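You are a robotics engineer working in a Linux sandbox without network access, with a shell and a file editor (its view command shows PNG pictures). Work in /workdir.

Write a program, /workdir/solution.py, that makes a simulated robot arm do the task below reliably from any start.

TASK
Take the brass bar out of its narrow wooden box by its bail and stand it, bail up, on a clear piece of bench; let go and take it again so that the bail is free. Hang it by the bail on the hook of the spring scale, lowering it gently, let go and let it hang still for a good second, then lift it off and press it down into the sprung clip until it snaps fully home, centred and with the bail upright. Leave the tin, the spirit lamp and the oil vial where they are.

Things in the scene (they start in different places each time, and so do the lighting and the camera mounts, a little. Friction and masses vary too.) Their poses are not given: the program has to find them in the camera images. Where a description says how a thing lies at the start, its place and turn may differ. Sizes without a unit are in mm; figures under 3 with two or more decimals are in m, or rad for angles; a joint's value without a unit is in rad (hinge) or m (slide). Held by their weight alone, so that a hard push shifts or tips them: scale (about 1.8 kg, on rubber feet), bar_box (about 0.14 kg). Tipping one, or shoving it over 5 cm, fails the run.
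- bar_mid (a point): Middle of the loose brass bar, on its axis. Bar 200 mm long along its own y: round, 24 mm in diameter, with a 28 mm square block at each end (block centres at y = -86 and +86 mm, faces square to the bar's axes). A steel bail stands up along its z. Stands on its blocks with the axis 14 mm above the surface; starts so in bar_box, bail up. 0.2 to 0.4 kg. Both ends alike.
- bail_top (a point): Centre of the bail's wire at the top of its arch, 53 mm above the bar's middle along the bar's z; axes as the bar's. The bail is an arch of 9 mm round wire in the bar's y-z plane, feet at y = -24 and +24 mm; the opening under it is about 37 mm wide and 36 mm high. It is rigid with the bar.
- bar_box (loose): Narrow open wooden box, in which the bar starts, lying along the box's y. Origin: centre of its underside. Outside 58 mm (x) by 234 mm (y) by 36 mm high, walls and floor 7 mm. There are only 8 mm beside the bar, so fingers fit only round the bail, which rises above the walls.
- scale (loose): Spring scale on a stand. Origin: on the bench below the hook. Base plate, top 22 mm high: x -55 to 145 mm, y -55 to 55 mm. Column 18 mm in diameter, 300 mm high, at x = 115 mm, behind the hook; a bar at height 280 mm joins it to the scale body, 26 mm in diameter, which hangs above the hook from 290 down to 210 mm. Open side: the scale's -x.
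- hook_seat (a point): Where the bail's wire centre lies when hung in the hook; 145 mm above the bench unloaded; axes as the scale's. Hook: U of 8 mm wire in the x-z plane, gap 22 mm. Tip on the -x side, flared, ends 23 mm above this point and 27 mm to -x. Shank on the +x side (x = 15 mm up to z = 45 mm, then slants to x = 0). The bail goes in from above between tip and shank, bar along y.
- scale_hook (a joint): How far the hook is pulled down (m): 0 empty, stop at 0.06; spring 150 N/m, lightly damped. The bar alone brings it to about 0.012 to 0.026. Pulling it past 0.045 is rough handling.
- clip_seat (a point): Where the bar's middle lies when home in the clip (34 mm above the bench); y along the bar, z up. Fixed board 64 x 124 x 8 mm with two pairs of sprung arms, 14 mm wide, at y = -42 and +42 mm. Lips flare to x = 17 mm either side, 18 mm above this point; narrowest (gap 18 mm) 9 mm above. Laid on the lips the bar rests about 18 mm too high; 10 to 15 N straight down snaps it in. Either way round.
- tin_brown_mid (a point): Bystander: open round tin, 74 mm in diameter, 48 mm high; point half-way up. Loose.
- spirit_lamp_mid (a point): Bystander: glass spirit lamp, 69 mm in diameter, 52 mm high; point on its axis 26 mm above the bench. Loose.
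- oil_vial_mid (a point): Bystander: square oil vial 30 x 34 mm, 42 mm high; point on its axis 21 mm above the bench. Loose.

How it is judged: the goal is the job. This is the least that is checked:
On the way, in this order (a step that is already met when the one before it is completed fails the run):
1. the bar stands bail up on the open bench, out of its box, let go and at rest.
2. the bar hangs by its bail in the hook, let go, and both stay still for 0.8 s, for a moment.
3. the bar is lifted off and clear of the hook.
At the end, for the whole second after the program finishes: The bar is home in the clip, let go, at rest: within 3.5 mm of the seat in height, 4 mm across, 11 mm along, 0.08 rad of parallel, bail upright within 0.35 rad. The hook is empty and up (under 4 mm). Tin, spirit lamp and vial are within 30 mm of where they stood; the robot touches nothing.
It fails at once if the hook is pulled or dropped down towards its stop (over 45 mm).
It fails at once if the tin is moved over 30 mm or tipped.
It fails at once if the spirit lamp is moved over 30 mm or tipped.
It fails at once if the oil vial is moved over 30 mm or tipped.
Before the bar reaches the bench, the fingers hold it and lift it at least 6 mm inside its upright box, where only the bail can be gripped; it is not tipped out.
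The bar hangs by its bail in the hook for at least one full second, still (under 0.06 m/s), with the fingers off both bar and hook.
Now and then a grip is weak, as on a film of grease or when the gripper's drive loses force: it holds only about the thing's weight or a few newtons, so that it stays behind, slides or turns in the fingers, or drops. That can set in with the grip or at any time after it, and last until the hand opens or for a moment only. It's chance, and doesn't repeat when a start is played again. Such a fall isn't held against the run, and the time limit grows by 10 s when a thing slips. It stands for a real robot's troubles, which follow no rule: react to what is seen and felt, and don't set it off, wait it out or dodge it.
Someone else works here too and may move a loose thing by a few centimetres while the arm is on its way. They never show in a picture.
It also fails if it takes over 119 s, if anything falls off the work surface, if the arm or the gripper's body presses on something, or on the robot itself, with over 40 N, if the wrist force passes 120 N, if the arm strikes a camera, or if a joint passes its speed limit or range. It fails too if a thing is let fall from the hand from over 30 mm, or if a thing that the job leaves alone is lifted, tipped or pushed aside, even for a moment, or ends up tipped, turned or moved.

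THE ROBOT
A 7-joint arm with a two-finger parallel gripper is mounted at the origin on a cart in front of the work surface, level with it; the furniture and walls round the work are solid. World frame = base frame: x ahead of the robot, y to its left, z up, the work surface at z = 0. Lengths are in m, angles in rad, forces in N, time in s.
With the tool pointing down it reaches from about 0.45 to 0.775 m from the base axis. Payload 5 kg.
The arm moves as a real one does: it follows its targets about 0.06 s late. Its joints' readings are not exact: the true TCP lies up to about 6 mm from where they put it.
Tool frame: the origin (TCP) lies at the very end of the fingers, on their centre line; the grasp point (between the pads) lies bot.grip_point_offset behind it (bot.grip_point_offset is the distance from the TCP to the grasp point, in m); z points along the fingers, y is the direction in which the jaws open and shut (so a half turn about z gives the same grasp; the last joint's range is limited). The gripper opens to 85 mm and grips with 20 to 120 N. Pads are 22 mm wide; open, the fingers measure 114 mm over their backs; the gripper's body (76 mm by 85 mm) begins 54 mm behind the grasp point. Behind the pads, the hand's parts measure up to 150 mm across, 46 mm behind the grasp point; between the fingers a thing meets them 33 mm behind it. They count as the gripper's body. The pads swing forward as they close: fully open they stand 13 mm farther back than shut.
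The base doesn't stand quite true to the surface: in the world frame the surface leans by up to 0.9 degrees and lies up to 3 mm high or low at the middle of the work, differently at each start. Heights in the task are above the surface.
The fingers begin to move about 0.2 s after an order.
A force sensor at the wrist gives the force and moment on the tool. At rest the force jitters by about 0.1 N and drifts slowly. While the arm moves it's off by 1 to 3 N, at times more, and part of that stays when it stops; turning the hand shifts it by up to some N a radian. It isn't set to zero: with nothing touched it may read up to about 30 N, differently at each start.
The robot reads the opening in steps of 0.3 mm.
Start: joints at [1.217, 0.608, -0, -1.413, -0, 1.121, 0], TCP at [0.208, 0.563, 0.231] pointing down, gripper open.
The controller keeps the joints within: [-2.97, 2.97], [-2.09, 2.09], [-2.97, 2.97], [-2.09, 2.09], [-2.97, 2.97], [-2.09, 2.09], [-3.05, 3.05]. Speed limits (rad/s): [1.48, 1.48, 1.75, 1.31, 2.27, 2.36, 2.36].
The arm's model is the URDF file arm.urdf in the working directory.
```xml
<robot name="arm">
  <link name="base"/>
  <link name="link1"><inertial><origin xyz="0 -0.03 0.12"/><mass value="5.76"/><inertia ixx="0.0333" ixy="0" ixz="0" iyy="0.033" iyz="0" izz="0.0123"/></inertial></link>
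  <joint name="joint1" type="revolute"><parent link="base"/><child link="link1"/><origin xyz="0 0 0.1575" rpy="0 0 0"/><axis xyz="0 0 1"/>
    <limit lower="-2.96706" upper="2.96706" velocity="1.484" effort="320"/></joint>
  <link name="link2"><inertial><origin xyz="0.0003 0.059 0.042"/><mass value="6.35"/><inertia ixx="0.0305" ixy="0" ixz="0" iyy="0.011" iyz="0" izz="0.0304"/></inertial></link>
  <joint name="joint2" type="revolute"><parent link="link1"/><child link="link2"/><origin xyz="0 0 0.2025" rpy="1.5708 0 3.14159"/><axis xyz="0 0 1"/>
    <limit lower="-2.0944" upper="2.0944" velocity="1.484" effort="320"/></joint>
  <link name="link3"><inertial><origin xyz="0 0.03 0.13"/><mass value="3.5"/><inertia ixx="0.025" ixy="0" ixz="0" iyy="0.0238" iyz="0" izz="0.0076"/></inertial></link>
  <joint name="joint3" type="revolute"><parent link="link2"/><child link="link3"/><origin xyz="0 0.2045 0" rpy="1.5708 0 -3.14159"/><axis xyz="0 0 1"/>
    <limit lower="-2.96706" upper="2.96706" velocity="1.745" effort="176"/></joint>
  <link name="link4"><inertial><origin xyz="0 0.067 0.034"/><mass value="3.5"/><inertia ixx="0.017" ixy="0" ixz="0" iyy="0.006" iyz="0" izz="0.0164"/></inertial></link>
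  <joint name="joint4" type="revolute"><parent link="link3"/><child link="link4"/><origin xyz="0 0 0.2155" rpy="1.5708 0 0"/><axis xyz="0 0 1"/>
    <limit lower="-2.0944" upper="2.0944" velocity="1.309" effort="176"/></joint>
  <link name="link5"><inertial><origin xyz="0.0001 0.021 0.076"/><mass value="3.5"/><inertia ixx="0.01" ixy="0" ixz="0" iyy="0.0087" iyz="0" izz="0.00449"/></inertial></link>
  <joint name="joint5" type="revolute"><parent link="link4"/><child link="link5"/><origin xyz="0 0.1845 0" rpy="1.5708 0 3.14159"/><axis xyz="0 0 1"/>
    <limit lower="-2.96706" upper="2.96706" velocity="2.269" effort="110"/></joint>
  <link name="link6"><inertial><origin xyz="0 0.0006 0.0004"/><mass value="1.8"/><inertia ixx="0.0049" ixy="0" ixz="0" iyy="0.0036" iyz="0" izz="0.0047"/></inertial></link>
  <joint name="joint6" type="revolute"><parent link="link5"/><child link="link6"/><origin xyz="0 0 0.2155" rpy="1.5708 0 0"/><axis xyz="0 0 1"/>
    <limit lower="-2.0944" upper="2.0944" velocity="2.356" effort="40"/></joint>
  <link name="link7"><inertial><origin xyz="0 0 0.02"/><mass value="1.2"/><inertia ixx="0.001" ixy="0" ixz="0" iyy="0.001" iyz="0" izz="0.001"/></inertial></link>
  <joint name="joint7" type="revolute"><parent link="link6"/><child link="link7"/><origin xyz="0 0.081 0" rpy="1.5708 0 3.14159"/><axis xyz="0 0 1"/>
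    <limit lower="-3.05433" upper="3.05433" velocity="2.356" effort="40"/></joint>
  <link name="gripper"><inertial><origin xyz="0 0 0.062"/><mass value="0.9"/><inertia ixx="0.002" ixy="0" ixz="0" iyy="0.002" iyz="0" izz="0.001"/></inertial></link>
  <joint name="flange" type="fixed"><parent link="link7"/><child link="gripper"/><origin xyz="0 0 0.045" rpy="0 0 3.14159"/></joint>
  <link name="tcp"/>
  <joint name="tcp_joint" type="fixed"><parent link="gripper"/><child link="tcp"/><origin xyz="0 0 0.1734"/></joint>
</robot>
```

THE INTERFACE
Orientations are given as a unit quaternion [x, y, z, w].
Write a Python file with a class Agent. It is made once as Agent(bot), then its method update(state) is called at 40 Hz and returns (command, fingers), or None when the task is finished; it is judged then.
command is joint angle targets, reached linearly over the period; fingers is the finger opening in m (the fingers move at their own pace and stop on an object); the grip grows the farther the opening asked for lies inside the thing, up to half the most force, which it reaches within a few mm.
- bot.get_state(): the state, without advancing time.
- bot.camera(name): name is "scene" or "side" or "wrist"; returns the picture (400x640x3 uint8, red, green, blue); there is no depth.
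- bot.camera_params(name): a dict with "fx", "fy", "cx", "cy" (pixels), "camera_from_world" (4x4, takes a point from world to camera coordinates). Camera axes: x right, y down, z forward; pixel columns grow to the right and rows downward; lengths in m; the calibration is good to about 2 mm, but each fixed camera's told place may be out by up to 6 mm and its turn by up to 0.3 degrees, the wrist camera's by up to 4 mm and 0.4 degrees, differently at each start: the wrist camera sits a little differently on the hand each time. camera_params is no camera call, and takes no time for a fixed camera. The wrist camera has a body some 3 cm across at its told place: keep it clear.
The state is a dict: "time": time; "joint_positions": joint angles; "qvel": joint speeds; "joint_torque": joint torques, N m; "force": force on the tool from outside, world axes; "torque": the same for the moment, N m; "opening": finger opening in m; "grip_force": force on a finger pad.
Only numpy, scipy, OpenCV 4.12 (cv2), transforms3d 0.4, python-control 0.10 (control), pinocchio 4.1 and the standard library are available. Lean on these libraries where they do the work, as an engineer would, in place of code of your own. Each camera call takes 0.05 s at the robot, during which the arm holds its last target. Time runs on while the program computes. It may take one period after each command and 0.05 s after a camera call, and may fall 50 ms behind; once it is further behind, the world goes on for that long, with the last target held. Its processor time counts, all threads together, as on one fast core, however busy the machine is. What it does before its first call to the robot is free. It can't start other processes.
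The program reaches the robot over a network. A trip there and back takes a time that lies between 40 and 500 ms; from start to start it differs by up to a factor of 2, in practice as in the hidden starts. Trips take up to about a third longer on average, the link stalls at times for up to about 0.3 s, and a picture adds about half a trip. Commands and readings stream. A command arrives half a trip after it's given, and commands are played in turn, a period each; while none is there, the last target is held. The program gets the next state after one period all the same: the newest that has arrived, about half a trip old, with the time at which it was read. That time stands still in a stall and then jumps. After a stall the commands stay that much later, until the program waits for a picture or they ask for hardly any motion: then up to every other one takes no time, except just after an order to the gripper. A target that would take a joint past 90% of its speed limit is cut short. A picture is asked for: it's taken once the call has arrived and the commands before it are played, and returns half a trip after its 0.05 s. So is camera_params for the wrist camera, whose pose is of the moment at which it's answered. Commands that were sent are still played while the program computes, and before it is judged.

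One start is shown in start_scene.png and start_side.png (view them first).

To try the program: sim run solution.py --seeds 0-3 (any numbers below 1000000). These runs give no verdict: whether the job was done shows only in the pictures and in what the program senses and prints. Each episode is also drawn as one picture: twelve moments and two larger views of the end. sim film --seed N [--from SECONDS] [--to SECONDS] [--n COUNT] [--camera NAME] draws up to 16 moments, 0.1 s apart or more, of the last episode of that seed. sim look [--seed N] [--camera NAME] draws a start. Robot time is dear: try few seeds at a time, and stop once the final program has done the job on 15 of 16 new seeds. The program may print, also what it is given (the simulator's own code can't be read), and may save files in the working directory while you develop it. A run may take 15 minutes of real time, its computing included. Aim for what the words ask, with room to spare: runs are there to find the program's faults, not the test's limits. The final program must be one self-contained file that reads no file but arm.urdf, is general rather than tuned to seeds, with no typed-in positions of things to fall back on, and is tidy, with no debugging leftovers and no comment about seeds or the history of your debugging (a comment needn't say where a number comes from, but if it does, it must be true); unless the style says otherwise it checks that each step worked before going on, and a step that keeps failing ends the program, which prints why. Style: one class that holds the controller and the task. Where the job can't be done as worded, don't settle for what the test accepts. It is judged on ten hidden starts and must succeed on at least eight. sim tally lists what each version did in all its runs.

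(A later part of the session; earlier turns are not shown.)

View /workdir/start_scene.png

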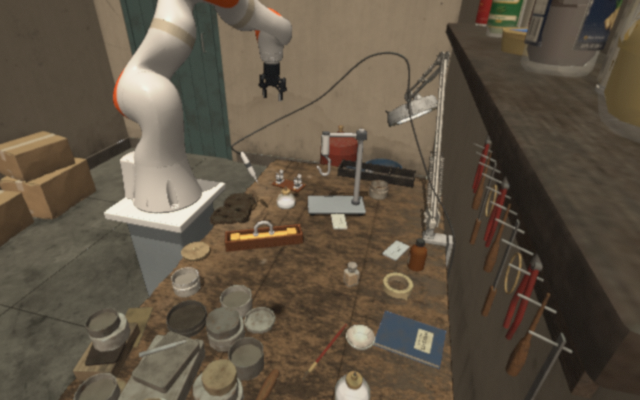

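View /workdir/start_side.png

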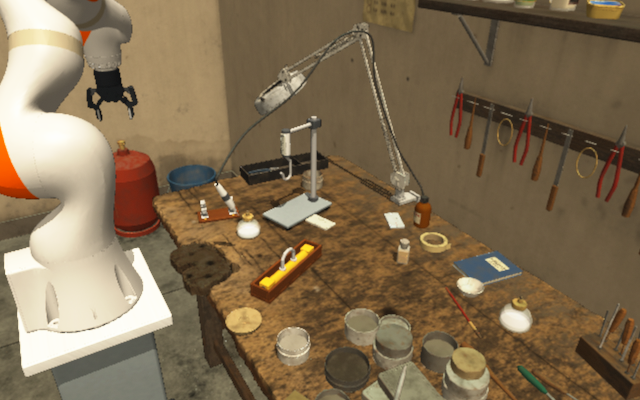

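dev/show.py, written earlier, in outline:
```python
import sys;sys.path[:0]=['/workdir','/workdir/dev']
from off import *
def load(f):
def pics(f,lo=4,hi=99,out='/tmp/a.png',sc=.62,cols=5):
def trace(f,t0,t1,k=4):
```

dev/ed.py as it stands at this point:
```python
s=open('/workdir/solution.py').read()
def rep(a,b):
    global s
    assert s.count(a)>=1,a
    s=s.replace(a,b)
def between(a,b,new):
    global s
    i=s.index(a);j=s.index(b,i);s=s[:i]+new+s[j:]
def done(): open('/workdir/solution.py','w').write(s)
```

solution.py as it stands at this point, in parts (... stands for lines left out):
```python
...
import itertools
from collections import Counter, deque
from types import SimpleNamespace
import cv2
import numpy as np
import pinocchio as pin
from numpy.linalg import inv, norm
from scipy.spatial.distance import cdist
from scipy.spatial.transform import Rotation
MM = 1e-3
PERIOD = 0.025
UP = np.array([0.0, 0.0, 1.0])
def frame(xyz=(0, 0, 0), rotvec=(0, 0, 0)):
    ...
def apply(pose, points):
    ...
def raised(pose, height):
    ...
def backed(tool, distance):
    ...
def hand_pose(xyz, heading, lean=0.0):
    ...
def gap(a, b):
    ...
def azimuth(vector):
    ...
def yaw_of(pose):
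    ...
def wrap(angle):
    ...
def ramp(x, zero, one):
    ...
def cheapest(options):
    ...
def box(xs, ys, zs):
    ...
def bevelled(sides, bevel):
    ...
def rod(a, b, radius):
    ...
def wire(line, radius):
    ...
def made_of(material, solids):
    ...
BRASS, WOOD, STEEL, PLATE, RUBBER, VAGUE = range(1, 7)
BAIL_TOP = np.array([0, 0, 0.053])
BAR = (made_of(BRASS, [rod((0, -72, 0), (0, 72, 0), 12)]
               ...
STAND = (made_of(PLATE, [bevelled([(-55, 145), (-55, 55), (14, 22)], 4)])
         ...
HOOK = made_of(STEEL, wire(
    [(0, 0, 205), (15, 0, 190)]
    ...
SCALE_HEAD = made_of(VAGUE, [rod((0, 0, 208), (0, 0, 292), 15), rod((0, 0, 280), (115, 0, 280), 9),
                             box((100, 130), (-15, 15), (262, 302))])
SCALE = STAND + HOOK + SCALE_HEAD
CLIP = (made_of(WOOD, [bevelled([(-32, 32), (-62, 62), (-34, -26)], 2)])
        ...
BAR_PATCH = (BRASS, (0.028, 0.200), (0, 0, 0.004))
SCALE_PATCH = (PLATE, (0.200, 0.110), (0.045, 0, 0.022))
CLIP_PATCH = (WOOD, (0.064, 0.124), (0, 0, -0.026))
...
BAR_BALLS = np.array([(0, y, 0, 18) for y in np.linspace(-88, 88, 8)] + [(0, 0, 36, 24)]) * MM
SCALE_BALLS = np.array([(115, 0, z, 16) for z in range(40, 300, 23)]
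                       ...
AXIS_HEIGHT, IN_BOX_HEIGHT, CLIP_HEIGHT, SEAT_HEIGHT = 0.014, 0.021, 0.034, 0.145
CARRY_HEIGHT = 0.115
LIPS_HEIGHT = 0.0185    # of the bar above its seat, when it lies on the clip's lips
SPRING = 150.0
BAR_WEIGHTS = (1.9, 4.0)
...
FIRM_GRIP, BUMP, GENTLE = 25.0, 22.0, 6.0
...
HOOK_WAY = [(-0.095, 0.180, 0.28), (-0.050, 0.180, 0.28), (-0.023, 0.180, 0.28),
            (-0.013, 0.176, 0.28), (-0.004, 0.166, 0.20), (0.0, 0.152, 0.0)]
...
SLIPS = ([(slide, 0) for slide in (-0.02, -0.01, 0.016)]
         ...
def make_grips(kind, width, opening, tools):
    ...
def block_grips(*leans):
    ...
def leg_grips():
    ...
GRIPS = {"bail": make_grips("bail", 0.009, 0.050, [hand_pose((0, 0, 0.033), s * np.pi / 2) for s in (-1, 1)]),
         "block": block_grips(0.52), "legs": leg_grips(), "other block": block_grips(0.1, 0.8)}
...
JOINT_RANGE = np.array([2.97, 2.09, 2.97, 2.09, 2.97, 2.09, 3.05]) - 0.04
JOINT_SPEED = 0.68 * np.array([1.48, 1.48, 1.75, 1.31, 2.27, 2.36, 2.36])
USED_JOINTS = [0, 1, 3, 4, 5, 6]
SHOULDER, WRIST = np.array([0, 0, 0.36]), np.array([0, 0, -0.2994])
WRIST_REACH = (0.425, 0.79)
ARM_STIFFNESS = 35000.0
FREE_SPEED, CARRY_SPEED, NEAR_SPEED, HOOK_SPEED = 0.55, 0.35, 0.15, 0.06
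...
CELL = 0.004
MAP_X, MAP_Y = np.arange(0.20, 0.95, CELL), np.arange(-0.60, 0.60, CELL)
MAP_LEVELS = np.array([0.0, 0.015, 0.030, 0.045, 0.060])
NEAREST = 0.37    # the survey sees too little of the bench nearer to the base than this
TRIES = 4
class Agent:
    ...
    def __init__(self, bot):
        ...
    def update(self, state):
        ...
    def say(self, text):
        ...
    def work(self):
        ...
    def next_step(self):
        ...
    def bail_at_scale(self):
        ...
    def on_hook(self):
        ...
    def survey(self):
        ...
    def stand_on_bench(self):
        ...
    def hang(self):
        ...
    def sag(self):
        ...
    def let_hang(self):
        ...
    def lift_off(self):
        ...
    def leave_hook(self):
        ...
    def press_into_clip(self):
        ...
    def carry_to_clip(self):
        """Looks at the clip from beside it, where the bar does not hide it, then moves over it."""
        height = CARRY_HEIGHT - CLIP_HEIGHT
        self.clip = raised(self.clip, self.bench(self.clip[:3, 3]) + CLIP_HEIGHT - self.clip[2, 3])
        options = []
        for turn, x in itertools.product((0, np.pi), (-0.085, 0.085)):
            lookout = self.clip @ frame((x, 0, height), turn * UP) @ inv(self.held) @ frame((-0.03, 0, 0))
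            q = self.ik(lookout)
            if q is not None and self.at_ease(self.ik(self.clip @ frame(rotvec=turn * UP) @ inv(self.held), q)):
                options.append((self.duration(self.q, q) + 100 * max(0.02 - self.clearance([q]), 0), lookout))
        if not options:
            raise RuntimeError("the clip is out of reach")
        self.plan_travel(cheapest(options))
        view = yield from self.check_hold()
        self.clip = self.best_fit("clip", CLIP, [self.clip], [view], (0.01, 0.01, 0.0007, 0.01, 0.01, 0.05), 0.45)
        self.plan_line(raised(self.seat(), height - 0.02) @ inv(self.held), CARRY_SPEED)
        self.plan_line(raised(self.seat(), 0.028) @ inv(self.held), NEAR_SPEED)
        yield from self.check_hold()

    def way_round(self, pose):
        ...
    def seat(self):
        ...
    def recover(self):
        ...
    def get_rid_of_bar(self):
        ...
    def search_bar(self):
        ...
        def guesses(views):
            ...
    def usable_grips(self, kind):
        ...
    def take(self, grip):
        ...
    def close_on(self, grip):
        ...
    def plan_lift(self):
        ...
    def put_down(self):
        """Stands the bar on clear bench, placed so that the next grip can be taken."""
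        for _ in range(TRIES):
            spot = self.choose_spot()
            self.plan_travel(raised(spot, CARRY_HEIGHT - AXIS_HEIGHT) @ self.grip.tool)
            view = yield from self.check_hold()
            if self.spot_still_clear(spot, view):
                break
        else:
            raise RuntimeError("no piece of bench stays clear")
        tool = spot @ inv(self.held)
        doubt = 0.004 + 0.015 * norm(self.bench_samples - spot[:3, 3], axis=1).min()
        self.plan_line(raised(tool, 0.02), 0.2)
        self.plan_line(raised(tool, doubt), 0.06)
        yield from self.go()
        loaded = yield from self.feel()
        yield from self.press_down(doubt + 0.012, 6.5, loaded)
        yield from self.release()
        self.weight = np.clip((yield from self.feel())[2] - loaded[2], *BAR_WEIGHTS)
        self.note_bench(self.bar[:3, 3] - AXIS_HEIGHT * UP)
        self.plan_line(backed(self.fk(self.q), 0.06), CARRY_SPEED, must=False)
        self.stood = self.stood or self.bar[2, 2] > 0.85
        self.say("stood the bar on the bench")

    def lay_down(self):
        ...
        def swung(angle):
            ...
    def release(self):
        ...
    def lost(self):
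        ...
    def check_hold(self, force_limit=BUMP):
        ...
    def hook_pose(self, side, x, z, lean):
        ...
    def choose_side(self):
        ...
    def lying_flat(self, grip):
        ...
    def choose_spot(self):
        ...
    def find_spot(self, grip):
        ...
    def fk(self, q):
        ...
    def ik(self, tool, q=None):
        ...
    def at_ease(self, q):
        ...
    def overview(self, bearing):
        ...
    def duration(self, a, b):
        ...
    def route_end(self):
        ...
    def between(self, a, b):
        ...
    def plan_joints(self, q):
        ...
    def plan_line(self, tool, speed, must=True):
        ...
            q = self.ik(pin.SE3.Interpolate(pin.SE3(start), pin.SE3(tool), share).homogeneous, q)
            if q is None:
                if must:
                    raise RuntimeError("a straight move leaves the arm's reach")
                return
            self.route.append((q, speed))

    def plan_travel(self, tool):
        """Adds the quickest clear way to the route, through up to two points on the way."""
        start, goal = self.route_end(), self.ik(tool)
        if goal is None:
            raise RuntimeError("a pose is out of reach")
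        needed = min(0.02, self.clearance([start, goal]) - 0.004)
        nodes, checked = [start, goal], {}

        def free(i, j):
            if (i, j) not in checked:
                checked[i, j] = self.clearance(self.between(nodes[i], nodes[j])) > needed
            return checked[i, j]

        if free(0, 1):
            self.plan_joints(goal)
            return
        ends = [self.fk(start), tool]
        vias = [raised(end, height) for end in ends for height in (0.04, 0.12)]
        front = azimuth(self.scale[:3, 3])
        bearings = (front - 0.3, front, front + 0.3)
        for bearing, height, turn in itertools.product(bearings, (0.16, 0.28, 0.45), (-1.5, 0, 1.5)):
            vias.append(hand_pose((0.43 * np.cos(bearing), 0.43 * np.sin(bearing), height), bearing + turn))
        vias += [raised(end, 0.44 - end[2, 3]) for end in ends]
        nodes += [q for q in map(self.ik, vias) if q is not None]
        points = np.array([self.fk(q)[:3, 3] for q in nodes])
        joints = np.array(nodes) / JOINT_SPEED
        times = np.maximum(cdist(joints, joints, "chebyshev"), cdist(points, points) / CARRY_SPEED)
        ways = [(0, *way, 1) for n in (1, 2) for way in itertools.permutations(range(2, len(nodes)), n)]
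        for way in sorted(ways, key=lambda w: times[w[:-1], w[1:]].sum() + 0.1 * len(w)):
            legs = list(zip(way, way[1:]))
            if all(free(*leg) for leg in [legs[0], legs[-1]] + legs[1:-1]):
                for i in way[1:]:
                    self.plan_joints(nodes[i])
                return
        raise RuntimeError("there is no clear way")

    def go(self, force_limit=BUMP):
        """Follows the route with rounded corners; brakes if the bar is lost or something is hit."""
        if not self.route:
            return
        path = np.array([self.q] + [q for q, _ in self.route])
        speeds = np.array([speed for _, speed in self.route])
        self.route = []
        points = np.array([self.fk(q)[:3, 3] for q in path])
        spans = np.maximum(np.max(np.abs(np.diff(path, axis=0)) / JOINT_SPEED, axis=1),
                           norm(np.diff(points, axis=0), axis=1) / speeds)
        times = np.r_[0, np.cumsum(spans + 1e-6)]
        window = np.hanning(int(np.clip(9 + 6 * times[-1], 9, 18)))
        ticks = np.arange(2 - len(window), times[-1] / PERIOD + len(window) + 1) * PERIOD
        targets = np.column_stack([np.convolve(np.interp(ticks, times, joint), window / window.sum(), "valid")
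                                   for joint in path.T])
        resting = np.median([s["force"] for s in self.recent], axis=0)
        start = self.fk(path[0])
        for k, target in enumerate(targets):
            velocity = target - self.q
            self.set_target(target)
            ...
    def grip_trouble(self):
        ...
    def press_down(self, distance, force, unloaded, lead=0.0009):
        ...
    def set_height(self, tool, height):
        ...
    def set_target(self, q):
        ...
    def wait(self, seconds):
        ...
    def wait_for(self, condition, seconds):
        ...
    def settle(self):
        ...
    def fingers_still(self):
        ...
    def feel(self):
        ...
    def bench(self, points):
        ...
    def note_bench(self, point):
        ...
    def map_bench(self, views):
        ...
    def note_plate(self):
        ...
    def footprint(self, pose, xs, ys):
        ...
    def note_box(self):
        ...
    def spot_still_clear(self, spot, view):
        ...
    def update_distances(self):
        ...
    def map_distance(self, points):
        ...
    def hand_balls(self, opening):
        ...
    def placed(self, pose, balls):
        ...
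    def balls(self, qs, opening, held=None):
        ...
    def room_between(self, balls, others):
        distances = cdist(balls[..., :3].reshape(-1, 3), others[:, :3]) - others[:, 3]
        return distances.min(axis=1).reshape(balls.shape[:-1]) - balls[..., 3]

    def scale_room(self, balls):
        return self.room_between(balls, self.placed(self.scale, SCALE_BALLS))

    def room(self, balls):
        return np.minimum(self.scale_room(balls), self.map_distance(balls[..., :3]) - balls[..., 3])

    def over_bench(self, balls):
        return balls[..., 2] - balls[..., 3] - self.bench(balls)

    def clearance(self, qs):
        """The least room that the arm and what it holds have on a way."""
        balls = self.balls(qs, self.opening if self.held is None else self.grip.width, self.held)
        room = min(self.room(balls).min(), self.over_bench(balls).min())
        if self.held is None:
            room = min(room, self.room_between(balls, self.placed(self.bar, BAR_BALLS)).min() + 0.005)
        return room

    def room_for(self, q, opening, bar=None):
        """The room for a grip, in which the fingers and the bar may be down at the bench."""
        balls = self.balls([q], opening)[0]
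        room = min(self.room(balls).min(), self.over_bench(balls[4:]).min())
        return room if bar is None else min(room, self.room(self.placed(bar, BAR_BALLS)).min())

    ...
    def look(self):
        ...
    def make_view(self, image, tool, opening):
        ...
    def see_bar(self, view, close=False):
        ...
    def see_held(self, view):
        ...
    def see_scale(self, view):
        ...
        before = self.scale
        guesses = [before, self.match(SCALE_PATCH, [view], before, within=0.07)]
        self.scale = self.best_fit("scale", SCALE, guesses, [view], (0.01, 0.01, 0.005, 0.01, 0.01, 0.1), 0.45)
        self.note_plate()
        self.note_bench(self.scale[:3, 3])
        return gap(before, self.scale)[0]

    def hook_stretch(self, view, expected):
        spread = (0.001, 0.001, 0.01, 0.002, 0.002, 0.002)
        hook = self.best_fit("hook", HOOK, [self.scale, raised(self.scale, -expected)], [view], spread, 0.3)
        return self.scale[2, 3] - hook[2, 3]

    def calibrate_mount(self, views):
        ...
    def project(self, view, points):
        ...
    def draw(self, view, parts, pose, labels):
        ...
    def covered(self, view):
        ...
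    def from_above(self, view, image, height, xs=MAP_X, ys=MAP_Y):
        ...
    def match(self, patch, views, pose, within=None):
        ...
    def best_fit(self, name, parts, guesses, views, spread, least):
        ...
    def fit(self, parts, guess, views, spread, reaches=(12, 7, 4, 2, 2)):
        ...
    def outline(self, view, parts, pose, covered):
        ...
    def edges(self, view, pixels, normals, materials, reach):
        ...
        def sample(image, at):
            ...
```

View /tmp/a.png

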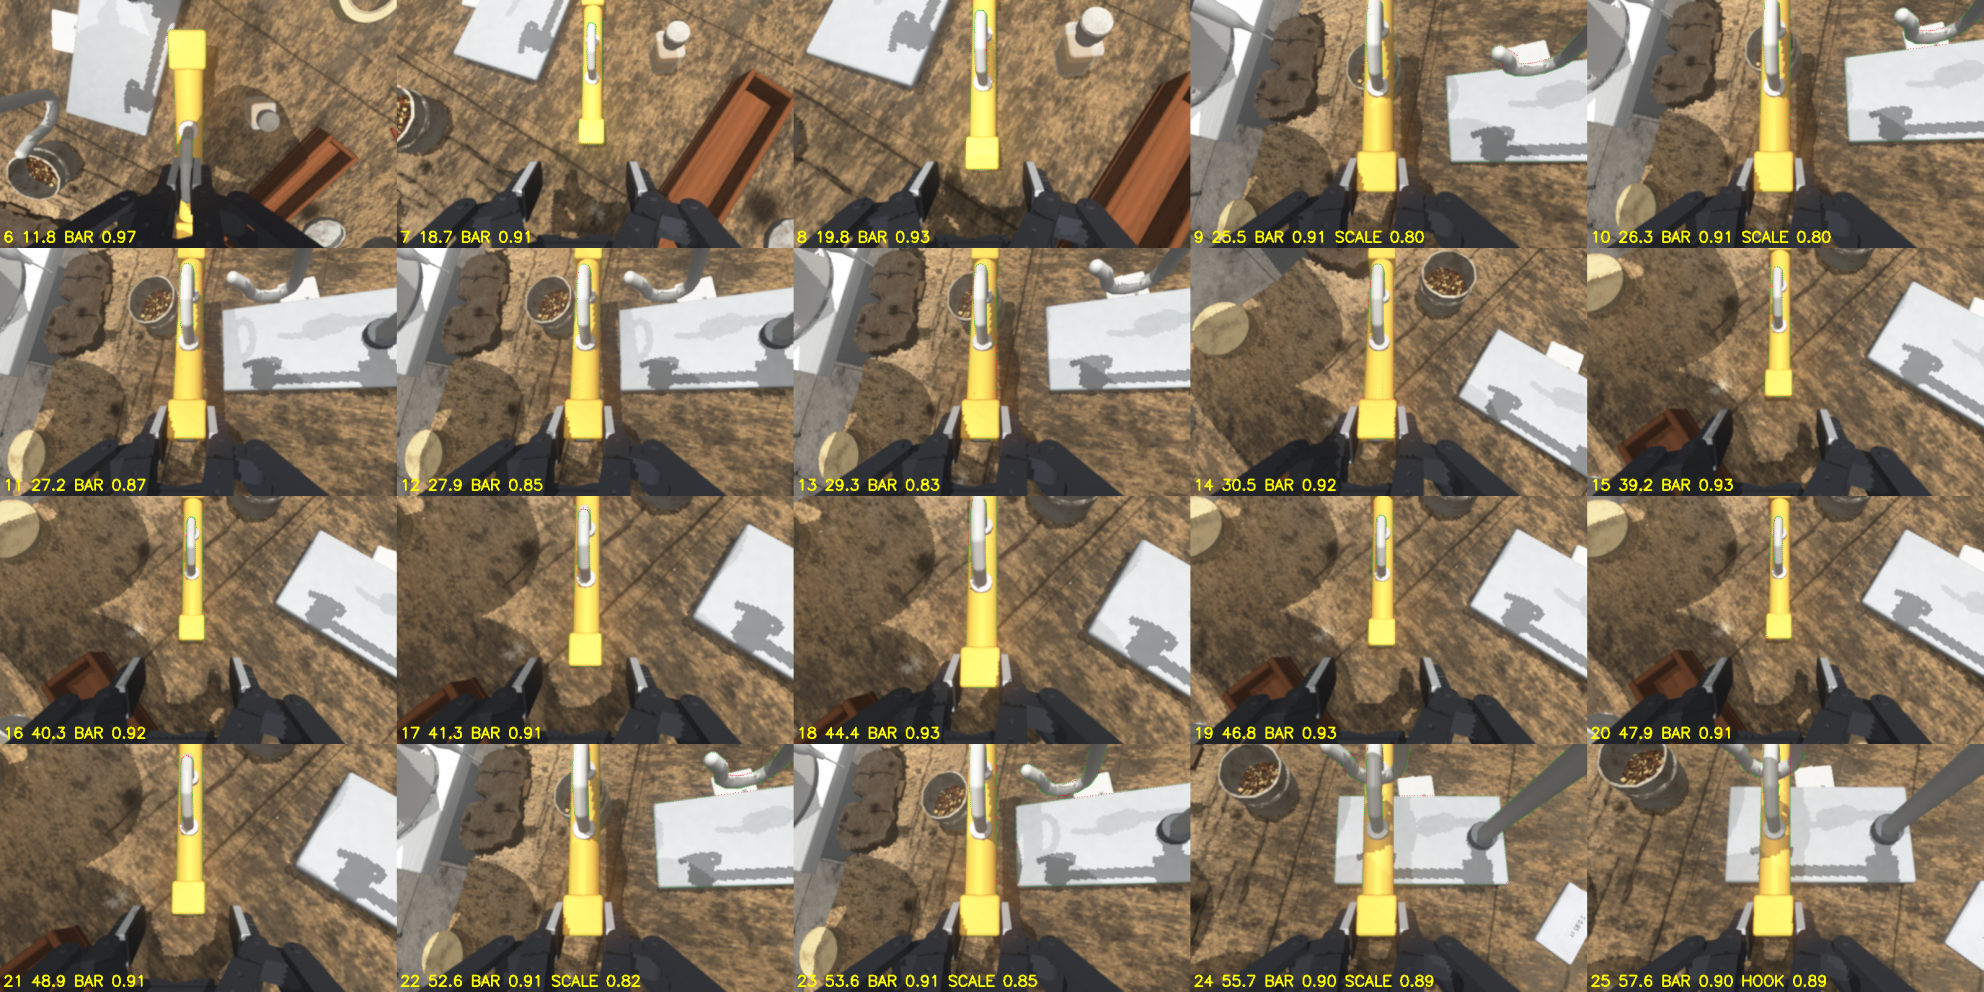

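```bash
cd /workdir && cat > dev/high.py <<'E'
import sys;sys.path[:0]=['/workdir','/workdir/dev']
from show import *
for f in sorted(glob.glob('data/r*.pkl'))[5:]:
    a,d=load(f);a.obstacles=d['obs'];a.update_distances();a.scale=d['scale'];a.clip=d['clip'];a.bench_point=np.mean(d['bench'],axis=0)
    for (w,k),g in itertools.groupby(d['L'],key=lambda l:(l[3],l[4])):
        g=list(g)
        if k and w.endswith('go'):
            z=np.array([a.fk(l[1])[2,3] for l in g])
            if z.max()>.19:
                a.grip=GRIPS[k][0]
                v=[x for x in d['F'] if x['n']=='BAR' and x['held'] is not None and abs(d['S'][x['views'][0]]['t']-g[-1][0]['time'])<3]
                if not v: continue
                a.held=v[0]['held'];i=int(np.argmax(z>.1));a.q=g[i][1];a.route=[];a.opening=0
                t=time.process_time()
                try:
                    a.plan_travel(a.fk(g[int(len(g)-1)][1]));r='%.3f'%max(a.fk(q)[2,3] for q,_ in a.route)+' T %.1f'%sum(a.duration(p[0],q[0]) for p,q in zip(a.route,a.route[1:]))
                except RuntimeError as e: r=str(e)
                print(f,'%.1f'%g[0][0]['time'],w,k,'%.3f'%z.max(),'->',r,'cpu %.2f'%(time.process_time()-t))
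E
python dev/high.py
```

```text
data/r19134712.pkl 21.0 hang/check_hold/go block 0.270 -> 0.280 T 1.4 cpu 0.05
data/r19134712.pkl 37.4 lift_off/put_down/check_hold/go block 0.271 -> 0.280 T 1.4 cpu 0.02
data/r19139271.pkl 21.1 hang/check_hold/go block 0.273 -> 0.280 T 1.6 cpu 0.02
data/r19139271.pkl 37.8 lift_off/put_down/check_hold/go block 0.273 -> 0.280 T 1.6 cpu 0.02
data/r19614927.pkl 49.6 lift_off/put_down/check_hold/go block 0.273 -> 0.280 T 1.6 cpu 0.02
data/r19698448.pkl 23.0 hang/check_hold/go block 0.432 -> 0.450 T 1.7 cpu 0.06
data/r19760509.pkl 8.9 stand_on_bench/put_down/check_hold/go bail 0.272 -> 0.160 T 1.1 cpu 0.01
data/r19760509.pkl 20.4 hang/check_hold/go block 0.269 -> 0.280 T 1.3 cpu 0.02
data/r19760509.pkl 41.9 lift_off/put_down/check_hold/go block 0.274 -> 0.280 T 1.7 cpu 0.02
data/r19845342.pkl 20.3 hang/check_hold/go block 0.273 -> 0.280 T 2.5 cpu 0.02
data/r20190932.pkl 23.3 hang/check_hold/go block 0.432 -> 0.450 T 1.7 cpu 0.06
data/r20272554.pkl 48.1 lift_off/put_down/check_hold/go block 0.266 -> 0.280 T 1.2 cpu 0.02
data/r20574684.pkl 23.4 hang/check_hold/go block 0.432 -> 0.450 T 1.7 cpu 0.06
data/r20574684.pkl 76.0 lift_off/put_down/check_hold/go block 0.432 -> 0.440 T 1.5 cpu 0.05
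data/r20669511.pkl 16.3 stand_on_bench/put_down/check_hold/go bail 0.274 -> 0.160 T 1.1 cpu 0.01
data/r20669511.pkl 29.0 hang/check_hold/go block 0.273 -> 0.450 T 2.8 cpu 0.02
data/r20669511.pkl 49.4 lift_off/put_down/check_hold/go block 0.269 -> 0.280 T 1.5 cpu 0.02
data/r20860522.pkl 9.3 stand_on_bench/put_down/check_hold/go bail 0.257 -> 0.150 T 0.5 cpu 0.00
data/r20884937.pkl 21.5 hang/check_hold/go block 0.442 -> 0.450 T 1.8 cpu 0.05
data/r20884937.pkl 66.2 lift_off/put_down/check_hold/go block 0.274 -> 0.280 T 1.7 cpu 0.02
```

```bash
cd /workdir && cp solution.py dev/v37.py; cat > /tmp/e.py <<'E'
import sys;sys.path.insert(0,'/workdir/dev')
from ed import *
rep('''        """Adds the quickest clear way to the route, through up to two points on the way."""''',
'''        """Adds the quickest clear way to the route, through up to two points; a low way if the bar is held."""''')
rep('''        vias += [raised(end, 0.44 - end[2, 3]) for end in ends]
''','''        vias += [raised(end, 0.44 - end[2, 3]) for end in ends]
        for pose in ends + [self.fk((start + goal) / 2)]:
            for angle, distance in itertools.product(np.arange(8) * np.pi / 4, (0.06, 0.13)):
                vias.append(frame(distance * np.array([np.cos(front + angle), np.sin(front + angle), 0])) @ pose)
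''')
rep('''        nodes += [q for q in map(self.ik, vias) if q is not None]
''','''        nodes += [q for q in map(self.ik, vias) if q is not None and self.clearance([q]) > needed]
''')
rep('''        ways = [(0, *way, 1) for n in (1, 2) for way in itertools.permutations(range(2, len(nodes)), n)]
        for way in sorted(ways, key=lambda w: times[w[:-1], w[1:]].sum() + 0.1 * len(w)):
''','''        times += 0.1 + (0 if self.held is None else 12 * np.maximum(points[:, 2] - CARRY_HEIGHT, 0))
        ways = [(0, *way, 1) for n in (1, 2) for way in itertools.permutations(range(2, len(nodes)), n)]
        for way in sorted(ways, key=lambda w: times[w[:-1], w[1:]].sum()):
''')
done()
E
python /tmp/e.py; python dev/high.py
```

```text
data/r19134712.pkl 21.0 hang/check_hold/go block 0.270 -> 0.125 T 0.8 cpu 0.10
data/r19134712.pkl 37.4 lift_off/put_down/check_hold/go block 0.271 -> 0.128 T 0.8 cpu 0.03
data/r19139271.pkl 21.1 hang/check_hold/go block 0.273 -> 0.125 T 1.1 cpu 0.04
data/r19139271.pkl 37.8 lift_off/put_down/check_hold/go block 0.273 -> 0.124 T 1.1 cpu 0.04
data/r19614927.pkl 49.6 lift_off/put_down/check_hold/go block 0.273 -> 0.160 T 1.8 cpu 0.13
data/r19698448.pkl 23.0 hang/check_hold/go block 0.432 -> 0.125 T 0.5 cpu 0.06
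data/r19760509.pkl 8.9 stand_on_bench/put_down/check_hold/go bail 0.272 -> 0.160 T 1.1 cpu 0.08
data/r19760509.pkl 20.4 hang/check_hold/go block 0.269 -> 0.125 T 0.4 cpu 0.04
data/r19760509.pkl 41.9 lift_off/put_down/check_hold/go block 0.274 -> 0.160 T 2.9 cpu 0.20
data/r19845342.pkl 20.3 hang/check_hold/go block 0.273 -> 0.160 T 3.0 cpu 0.42
data/r20190932.pkl 23.3 hang/check_hold/go block 0.432 -> 0.125 T 0.5 cpu 0.05
data/r20272554.pkl 48.1 lift_off/put_down/check_hold/go block 0.266 -> 0.122 T 0.4 cpu 0.04
data/r20574684.pkl 23.4 hang/check_hold/go block 0.432 -> 0.125 T 0.8 cpu 0.05
data/r20574684.pkl 76.0 lift_off/put_down/check_hold/go block 0.432 -> 0.122 T 0.5 cpu 0.04
data/r20669511.pkl 16.3 stand_on_bench/put_down/check_hold/go bail 0.274 -> 0.153 T 1.2 cpu 0.05
data/r20669511.pkl 29.0 hang/check_hold/go block 0.273 -> 0.160 T 2.8 cpu 0.27
data/r20669511.pkl 49.4 lift_off/put_down/check_hold/go block 0.269 -> 0.160 T 2.3 cpu 0.12
data/r20860522.pkl 9.3 stand_on_bench/put_down/check_hold/go bail 0.257 -> 0.150 T 0.5 cpu 0.00
data/r20884937.pkl 21.5 hang/check_hold/go block 0.442 -> 0.125 T 1.0 cpu 0.06
data/r20884937.pkl 66.2 lift_off/put_down/check_hold/go block 0.274 -> 0.160 T 2.0 cpu 0.10
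```

```bash
cd /workdir && cat > dev/glance.py <<'E'
import sys;sys.path[:0]=['/workdir','/workdir/dev']
from show import *
for f in sorted(glob.glob('data/r*.pkl'))[5:]:
    a,d=load(f);SF=[x for x in d['F'] if x['n']=='SCALE']
    s0=max([x for x in SF if len(x['views'])==4],key=lambda x:x['score'])['pose'];s0=frame((*s0[:2,3],0),yaw_of(s0)*UP)
    close=[x for x in SF if len(x['views'])==1]
    if not close: continue
    true=max(close[:4],key=lambda x:x['score'])['pose'];i1=close[0]['views'][0];out=[]
    for i in range(4,i1):
        s=d['S'][i];v=a.make_view(s['im'],s['tool'],s['opening'])
        B=[x for x in d['F'] if x['n']=='BAR' and x['views']==[i]]
        if B: v.cover.append((BAR,max(B,key=lambda x:x['score'])['pose']))
        fits=[a.fit(SCALE,g,[v],(0.015,0.015,0.003,0.005,0.005,0.05)) for g in (s0,a.match(SCALE_PATCH,[v],s0,within=.05))]
        p,sh,n=max(fits,key=lambda f:(2*f[1]-.6)*f[2])
        out.append('%.0fs %.2f/%d e%.0f'%(s['t'],sh,n,1e3*norm((p-true)[:2,3])))
    print(f[5:-4],'moved %.0f'%(1e3*norm((s0-true)[:2,3])),' | '.join(out[:8]))
E
python dev/glance.py
```

```text
r19134712 moved 4 6s 0.00/0 e4 | 7s 0.00/0 e4 | 11s 0.42/19 e3 | 18s 0.05/14 e2 | 19s 0.00/0 e4
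r19134874 moved 4 6s 0.00/0 e4 | 7s 0.00/0 e4 | 9s 0.00/0 e4 | 11s 0.00/0 e4 | 12s 0.00/0 e4 | 13s 0.00/0 e4 | 17s 0.95/279 e1 | 22s 0.56/93 e3
r19136432 moved 6 7s 0.97/58 e1 | 8s 0.55/47 e4 | 12s 0.93/193 e1 | 18s 0.65/86 e5 | 19s 0.67/58 e4
r19139271 moved 1 6s 0.49/73 e5 | 7s 0.74/43 e6 | 12s 0.85/168 e9 | 18s 0.99/89 e4 | 20s 0.93/41 e3
r19489334 moved 15 7s 0.00/0 e15 | 8s 0.00/0 e15 | 12s 0.00/0 e15 | 14s 0.00/0 e15 | 15s 0.00/0 e15 | 16s 0.00/0 e15 | 20s 0.00/0 e15 | 27s 0.00/0 e15
r19547454 moved 27 6s 0.61/92 e25 | 7s 0.78/54 e25 | 9s 0.53/28 e25 | 11s 0.58/77 e25 | 12s 0.62/93 e25 | 13s 0.77/53 e25 | 16s 0.74/242 e2 | 23s 0.46/105 e9
r19614927 moved 5 7s 0.12/14 e4 | 8s 0.00/0 e5 | 11s 0.63/202 e2 | 18s 0.83/87 e3 | 19s 1.00/61 e3 | 22s 0.91/236 e1 | 32s 0.91/77 e2 | 33s 0.97/103 e4
r19698448 moved 27 6s 0.51/92 e26 | 7s 0.81/54 e25 | 11s 0.73/243 e2 | 13s 0.99/214 e2 | 21s 0.87/93 e10 | 22s 0.67/51 e28
r19760509 moved 2 6s 0.88/99 e3 | 7s 0.80/70 e5 | 12s 0.00/0 e2 | 18s 0.00/0 e2 | 19s 0.00/0 e2
r19845342 moved 5 7s 0.00/0 e5 | 8s 0.00/0 e5 | 12s 0.30/13 e3 | 18s 0.00/0 e5 | 19s 0.00/0 e5
r19914501 moved 37 6s 0.94/53 e4 | 7s 0.00/21 e37 | 11s 0.78/260 e2 | 17s 0.81/145 e5 | 18s 0.89/84 e4
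r20190932 moved 27 6s 0.63/91 e25 | 7s 0.85/54 e25 | 11s 0.73/242 e2 | 13s 0.99/214 e2 | 21s 0.85/93 e10 | 22s 0.68/50 e26
r20272554 moved 6 7s 0.62/29 e5 | 8s 0.28/12 e3 | 12s 0.88/335 e2 | 21s 0.90/147 e2 | 22s 0.91/118 e3
r20362756 moved 4 6s 0.00/0 e4 | 7s 0.00/0 e4 | 11s 0.97/69 e3 | 17s 0.75/57 e6 | 19s 0.25/25 e47
r20574684 moved 28 6s 0.62/91 e26 | 7s 0.83/54 e25 | 11s 0.73/241 e2 | 13s 0.99/214 e2 | 21s 0.87/93 e10 | 22s 0.64/50 e28
r20669511 moved 18 6s 0.92/76 e17 | 7s 0.42/23 e18 | 11s 0.88/52 e4 | 12s 0.99/84 e5 | 14s 0.87/78 e2 | 15s 0.50/42 e15 | 19s 0.52/141 e7 | 26s 0.59/81 e4
r20855116 moved 27 7s 0.00/0 e27 | 8s 0.00/0 e27 | 12s 0.85/358 e2 | 18s 0.80/170 e6 | 19s 0.80/102 e4
r20860522 moved 3 7s 0.95/40 e4 | 8s 0.60/26 e4 | 12s 0.88/278 e2 | 19s 0.82/96 e3 | 20s 0.93/72 e4
r20884937 moved 21 7s 0.57/28 e14 | 8s 0.00/0 e21 | 12s 0.87/311 e3 | 19s 0.76/102 e8 | 20s 0.69/89 e11
r20886699 moved 5 7s 0.00/0 e5 | 8s 0.00/0 e5 | 13s 0.75/85 e3 | 22s 1.00/55 e1 | 23s 0.78/31 e4 | 26s 0.83/318 e3 | 27s 0.84/317 e3 | 28s 0.98/46 e2
```

```bash
cd /workdir && cat > /tmp/e.py <<'E'
import sys;sys.path.insert(0,'/workdir/dev')
from ed import *
between('    def plan_travel(','    def go(','''    def plan_travel(self, tool):
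        """Adds a clear way to the route; if it can, with room for the scale to have been moved."""
        start, goal = self.route_end(), self.ik(tool)
        if goal is None:
            raise RuntimeError("a pose is out of reach")
        way = self.find_way(start, goal, (0.04, 0.02)) or self.find_way(start, goal, (0.015, 0.012))
        if not way:
            raise RuntimeError("there is no clear way")
        for q in way:
            self.plan_joints(q)

    def find_way(self, start, goal, margins):
        """The quickest way through up to two points on it; with the bar in the hand, a low one."""
        needed = np.minimum(margins, self.clearance([start, goal]) - 0.004)
        nodes, checked = [start, goal], {}

        def free(i, j):
            if (i, j) not in checked:
                checked[i, j] = np.all(self.clearance(self.between(nodes[i], nodes[j])) > needed)
            return checked[i, j]

        if free(0, 1):
            return [goal]
        nodes += [q for q in map(self.ik, self.waypoints(start, goal))
                  if q is not None and np.all(self.clearance([q]) > needed)]
        points = np.array([self.fk(q)[:3, 3] for q in nodes])
        joints = np.array(nodes) / JOINT_SPEED
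        costs = 0.1 + np.maximum(cdist(joints, joints, "chebyshev"), cdist(points, points) / CARRY_SPEED)
        if self.held is not None:
            costs += 12 * np.maximum(points[:, 2] - CARRY_HEIGHT, 0)
        ways = [(0, *way, 1) for n in (1, 2) for way in itertools.permutations(range(2, len(nodes)), n)]
        for way in sorted(ways, key=lambda w: costs[w[:-1], w[1:]].sum()):
            legs = list(zip(way, way[1:]))
            if all(free(*leg) for leg in [legs[0], legs[-1]] + legs[1:-1]):
                return [nodes[i] for i in way[1:]]
        return None

    def waypoints(self, start, goal):
        """Tool poses to try on a way: above its ends, beside it, and between the base and the scale."""
        ends = [self.fk(start), self.fk(goal)]
        poses = [raised(end, height) for end in ends for height in (0.04, 0.12, 0.44 - end[2, 3])]
        front = azimuth(self.scale[:3, 3])
        for pose in ends + [self.fk((start + goal) / 2)]:
            for angle, distance in itertools.product(front + np.arange(8) * np.pi / 4, (0.06, 0.13)):
                poses.append(frame((distance * np.cos(angle), distance * np.sin(angle), 0)) @ pose)
        bearings = (front - 0.3, front, front + 0.3)
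        for bearing, height, turn in itertools.product(bearings, (0.16, 0.28, 0.45), (-1.5, 0, 1.5)):
            poses.append(hand_pose((0.43 * np.cos(bearing), 0.43 * np.sin(bearing), height), bearing + turn))
        return poses

''')
between('    def clearance(','    def room_for(','''    def clearance(self, qs):
        """The least room that the arm and what it holds have on a way: from the scale, and from the rest."""
        balls = self.balls(qs, self.opening if self.held is None else self.grip.width, self.held)
        room = min(self.map_room(balls).min(), self.over_bench(balls).min())
        if self.held is None:
            room = min(room, self.room_between(balls, self.placed(self.bar, BAR_BALLS)).min() + 0.005)
        return np.array([self.scale_room(balls).min(), room])

''')
rep('''    def room(self, balls):
        return np.minimum(self.scale_room(balls), self.map_distance(balls[..., :3]) - balls[..., 3])
''','''    def map_room(self, balls):
        return self.map_distance(balls[..., :3]) - balls[..., 3]

    def room(self, balls):
        return np.minimum(self.scale_room(balls), self.map_room(balls))
''')
rep('''                options.append((self.duration(self.q, q) + 100 * max(0.02 - self.clearance([q]), 0), lookout))
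''','''                room = self.clearance([q]).min()
                options.append((self.duration(self.q, q) + 100 * max(0.02 - room, 0), lookout))
''')
rep('''            if self.spot_still_clear(spot, view):
''','''            if not self.scale_was_moved(view) and self.spot_still_clear(spot, view):
''')
rep('''    def hook_stretch(self''','''    def scale_was_moved(self, view):
        """Checks on the scale if much of it happens to be in the picture, and follows it."""
        guess = self.match(SCALE_PATCH, [view], self.scale, within=0.05)
        pose, share, points = self.fit(SCALE, guess, [view], (0.015, 0.015, 0.003, 0.005, 0.005, 0.05))
        if share < 0.7 or points < 140 or gap(pose, self.scale)[0] < 0.012:
            return False
        self.scale = pose
        self.note_plate()
        return True

    def hook_stretch(self''')
done()
E
python /tmp/e.py; python dev/high.py; python dev/fallen.py; sed -i 's/for g in (s0,a.match/for g in (a.match/; s/within=.05))\]/within=.05),)]/' dev/glance.py; python dev/glance.py
```

```text
data/r19134712.pkl 21.0 hang/check_hold/go block 0.270 -> 0.125 T 0.8 cpu 0.10
data/r19134712.pkl 37.4 lift_off/put_down/check_hold/go block 0.271 -> 0.129 T 0.8 cpu 0.03
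data/r19139271.pkl 21.1 hang/check_hold/go block 0.273 -> 0.125 T 1.2 cpu 0.04
data/r19139271.pkl 37.8 lift_off/put_down/check_hold/go block 0.273 -> 0.123 T 1.2 cpu 0.04
data/r19614927.pkl 49.6 lift_off/put_down/check_hold/go block 0.273 -> 0.160 T 1.8 cpu 0.11
data/r19698448.pkl 23.0 hang/check_hold/go block 0.432 -> 0.125 T 0.5 cpu 0.06
data/r19760509.pkl 8.9 stand_on_bench/put_down/check_hold/go bail 0.272 -> 0.160 T 1.6 cpu 0.19
data/r19760509.pkl 20.4 hang/check_hold/go block 0.269 -> 0.125 T 0.4 cpu 0.04
data/r19760509.pkl 41.9 lift_off/put_down/check_hold/go block 0.274 -> 0.280 T 1.7 cpu 0.18
data/r19845342.pkl 20.3 hang/check_hold/go block 0.273 -> 0.280 T 2.8 cpu 0.48
data/r20190932.pkl 23.3 hang/check_hold/go block 0.432 -> 0.125 T 0.5 cpu 0.06
data/r20272554.pkl 48.1 lift_off/put_down/check_hold/go block 0.266 -> 0.122 T 0.4 cpu 0.04
data/r20574684.pkl 23.4 hang/check_hold/go block 0.432 -> 0.125 T 0.5 cpu 0.06
data/r20574684.pkl 76.0 lift_off/put_down/check_hold/go block 0.432 -> 0.124 T 0.5 cpu 0.05
data/r20669511.pkl 16.3 stand_on_bench/put_down/check_hold/go bail 0.274 -> 0.153 T 1.2 cpu 0.07
data/r20669511.pkl 29.0 hang/check_hold/go block 0.273 -> 0.222 T 3.1 cpu 0.47
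data/r20669511.pkl 49.4 lift_off/put_down/check_hold/go block 0.269 -> 0.160 T 2.4 cpu 0.13
data/r20860522.pkl 9.3 stand_on_bench/put_down/check_hold/go bail 0.257 -> 0.150 T 0.6 cpu 0.04
data/r20884937.pkl 21.5 hang/check_hold/go block 0.442 -> 0.125 T 1.0 cpu 0.08
data/r20884937.pkl 66.2 lift_off/put_down/check_hold/go block 0.274 -> 0.160 T 2.0 cpu 0.09
('bench', 'side', 'block') 52
('bench', 'side', 'legs') 18
('bench', 'side', 'legs!') 2
('bench', 'side', 'none') 2
('bench', 'side', 'other block') 6
('bench', 'up', 'bail') 39
('bench', 'up', 'bail!') 2
('bench', 'up', 'block') 2
('plate', 'side', 'block') 41
('plate', 'side', 'legs') 3
('plate', 'side', 'legs!') 2
('plate', 'side', 'none') 5
('plate', 'up', 'block') 20
('plate', 'up', 'none') 2
r19134712 moved 4 6s 0.00/3 e39 | 7s 0.00/0 e41 | 11s 0.23/47 e61 | 18s 0.05/38 e61 | 19s 0.00/25 e75
r19134874 moved 4 6s 0.00/0 e48 | 7s 0.00/0 e51 | 9s 0.00/0 e32 | 11s 0.00/0 e45 | 12s 0.00/0 e58 | 13s 0.00/0 e58 | 17s 0.94/280 e1 | 22s 0.53/92 e3
r19136432 moved 6 7s 0.97/58 e1 | 8s 0.55/47 e5 | 12s 0.93/193 e1 | 18s 0.25/88 e14 | 19s 0.21/62 e13
r19139271 moved 1 6s 0.49/73 e5 | 7s 0.64/44 e6 | 12s 0.85/168 e9 | 18s 0.99/89 e4 | 20s 0.04/111 e29
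r19489334 moved 15 7s 0.00/0 e93 | 8s 0.00/0 e93 | 12s 0.00/0 e61 | 14s 0.11/54 e49 | 15s 0.00/3 e77 | 16s 0.00/0 e77 | 20s 0.09/47 e54 | 27s 0.00/0 e75
r19547454 moved 27 6s 0.61/92 e25 | 7s 0.76/54 e25 | 9s 0.17/38 e33 | 11s 0.27/81 e22 | 12s 0.62/93 e25 | 13s 0.12/56 e20 | 16s 0.74/242 e2 | 23s 0.46/105 e9
r19614927 moved 5 7s 0.12/41 e36 | 8s 0.00/18 e54 | 11s 0.63/202 e2 | 18s 0.78/87 e3 | 19s 1.00/61 e4 | 22s 0.91/236 e1 | 32s 0.91/77 e2 | 33s 0.97/103 e4
r19698448 moved 27 6s 0.51/92 e26 | 7s 0.81/54 e25 | 11s 0.73/243 e2 | 13s 0.99/214 e2 | 21s 0.87/93 e10 | 22s 0.21/53 e15
r19760509 moved 2 6s 0.88/99 e3 | 7s 0.80/70 e5 | 12s 0.00/34 e61 | 18s 0.00/0 e72 | 19s 0.00/0 e49
r19845342 moved 5 7s 0.05/7 e12 | 8s 0.00/12 e56 | 12s 0.00/52 e31 | 18s 0.00/32 e72 | 19s 0.00/11 e72
r19914501 moved 37 6s 0.94/53 e4 | 7s 0.11/45 e87 | 11s 0.78/260 e2 | 17s 0.81/145 e5 | 18s 0.89/84 e4
r20190932 moved 27 6s 0.63/91 e25 | 7s 0.85/54 e25 | 11s 0.73/242 e2 | 13s 0.99/214 e2 | 21s 0.85/93 e10 | 22s 0.19/53 e15
r20272554 moved 6 7s 0.62/29 e5 | 8s 0.10/30 e40 | 12s 0.88/335 e2 | 21s 0.82/145 e5 | 22s 0.91/118 e3
r20362756 moved 4 6s 0.00/0 e80 | 7s 0.00/0 e80 | 11s 0.97/69 e3 | 17s 0.73/59 e36 | 19s 0.25/25 e47
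r20574684 moved 28 6s 0.62/91 e26 | 7s 0.83/54 e25 | 11s 0.73/241 e2 | 13s 0.99/214 e2 | 21s 0.87/93 e10 | 22s 0.21/52 e15
r20669511 moved 18 6s 0.04/113 e30 | 7s 0.02/82 e34 | 11s 0.88/52 e4 | 12s 0.99/84 e5 | 14s 0.04/132 e42 | 15s 0.07/89 e43 | 19s 0.52/141 e7 | 26s 0.59/81 e4
r20855116 moved 27 7s 0.00/0 e38 | 8s 0.00/0 e39 | 12s 0.85/358 e2 | 18s 0.80/170 e6 | 19s 0.80/102 e4
r20860522 moved 3 7s 0.95/40 e4 | 8s 0.07/30 e13 | 12s 0.88/278 e2 | 19s 0.80/96 e3 | 20s 0.93/72 e4
r20884937 moved 21 7s 0.08/50 e14 | 8s 0.03/21 e50 | 12s 0.87/311 e3 | 19s 0.76/102 e8 | 20s 0.69/89 e11
r20886699 moved 5 7s 0.00/0 e59 | 8s 0.00/0 e46 | 13s 0.74/85 e2 | 22s 0.08/189 e47 | 23s 0.57/40 e47 | 26s 0.83/318 e3 | 27s 0.84/317 e3 | 28s 0.71/58 e35
```

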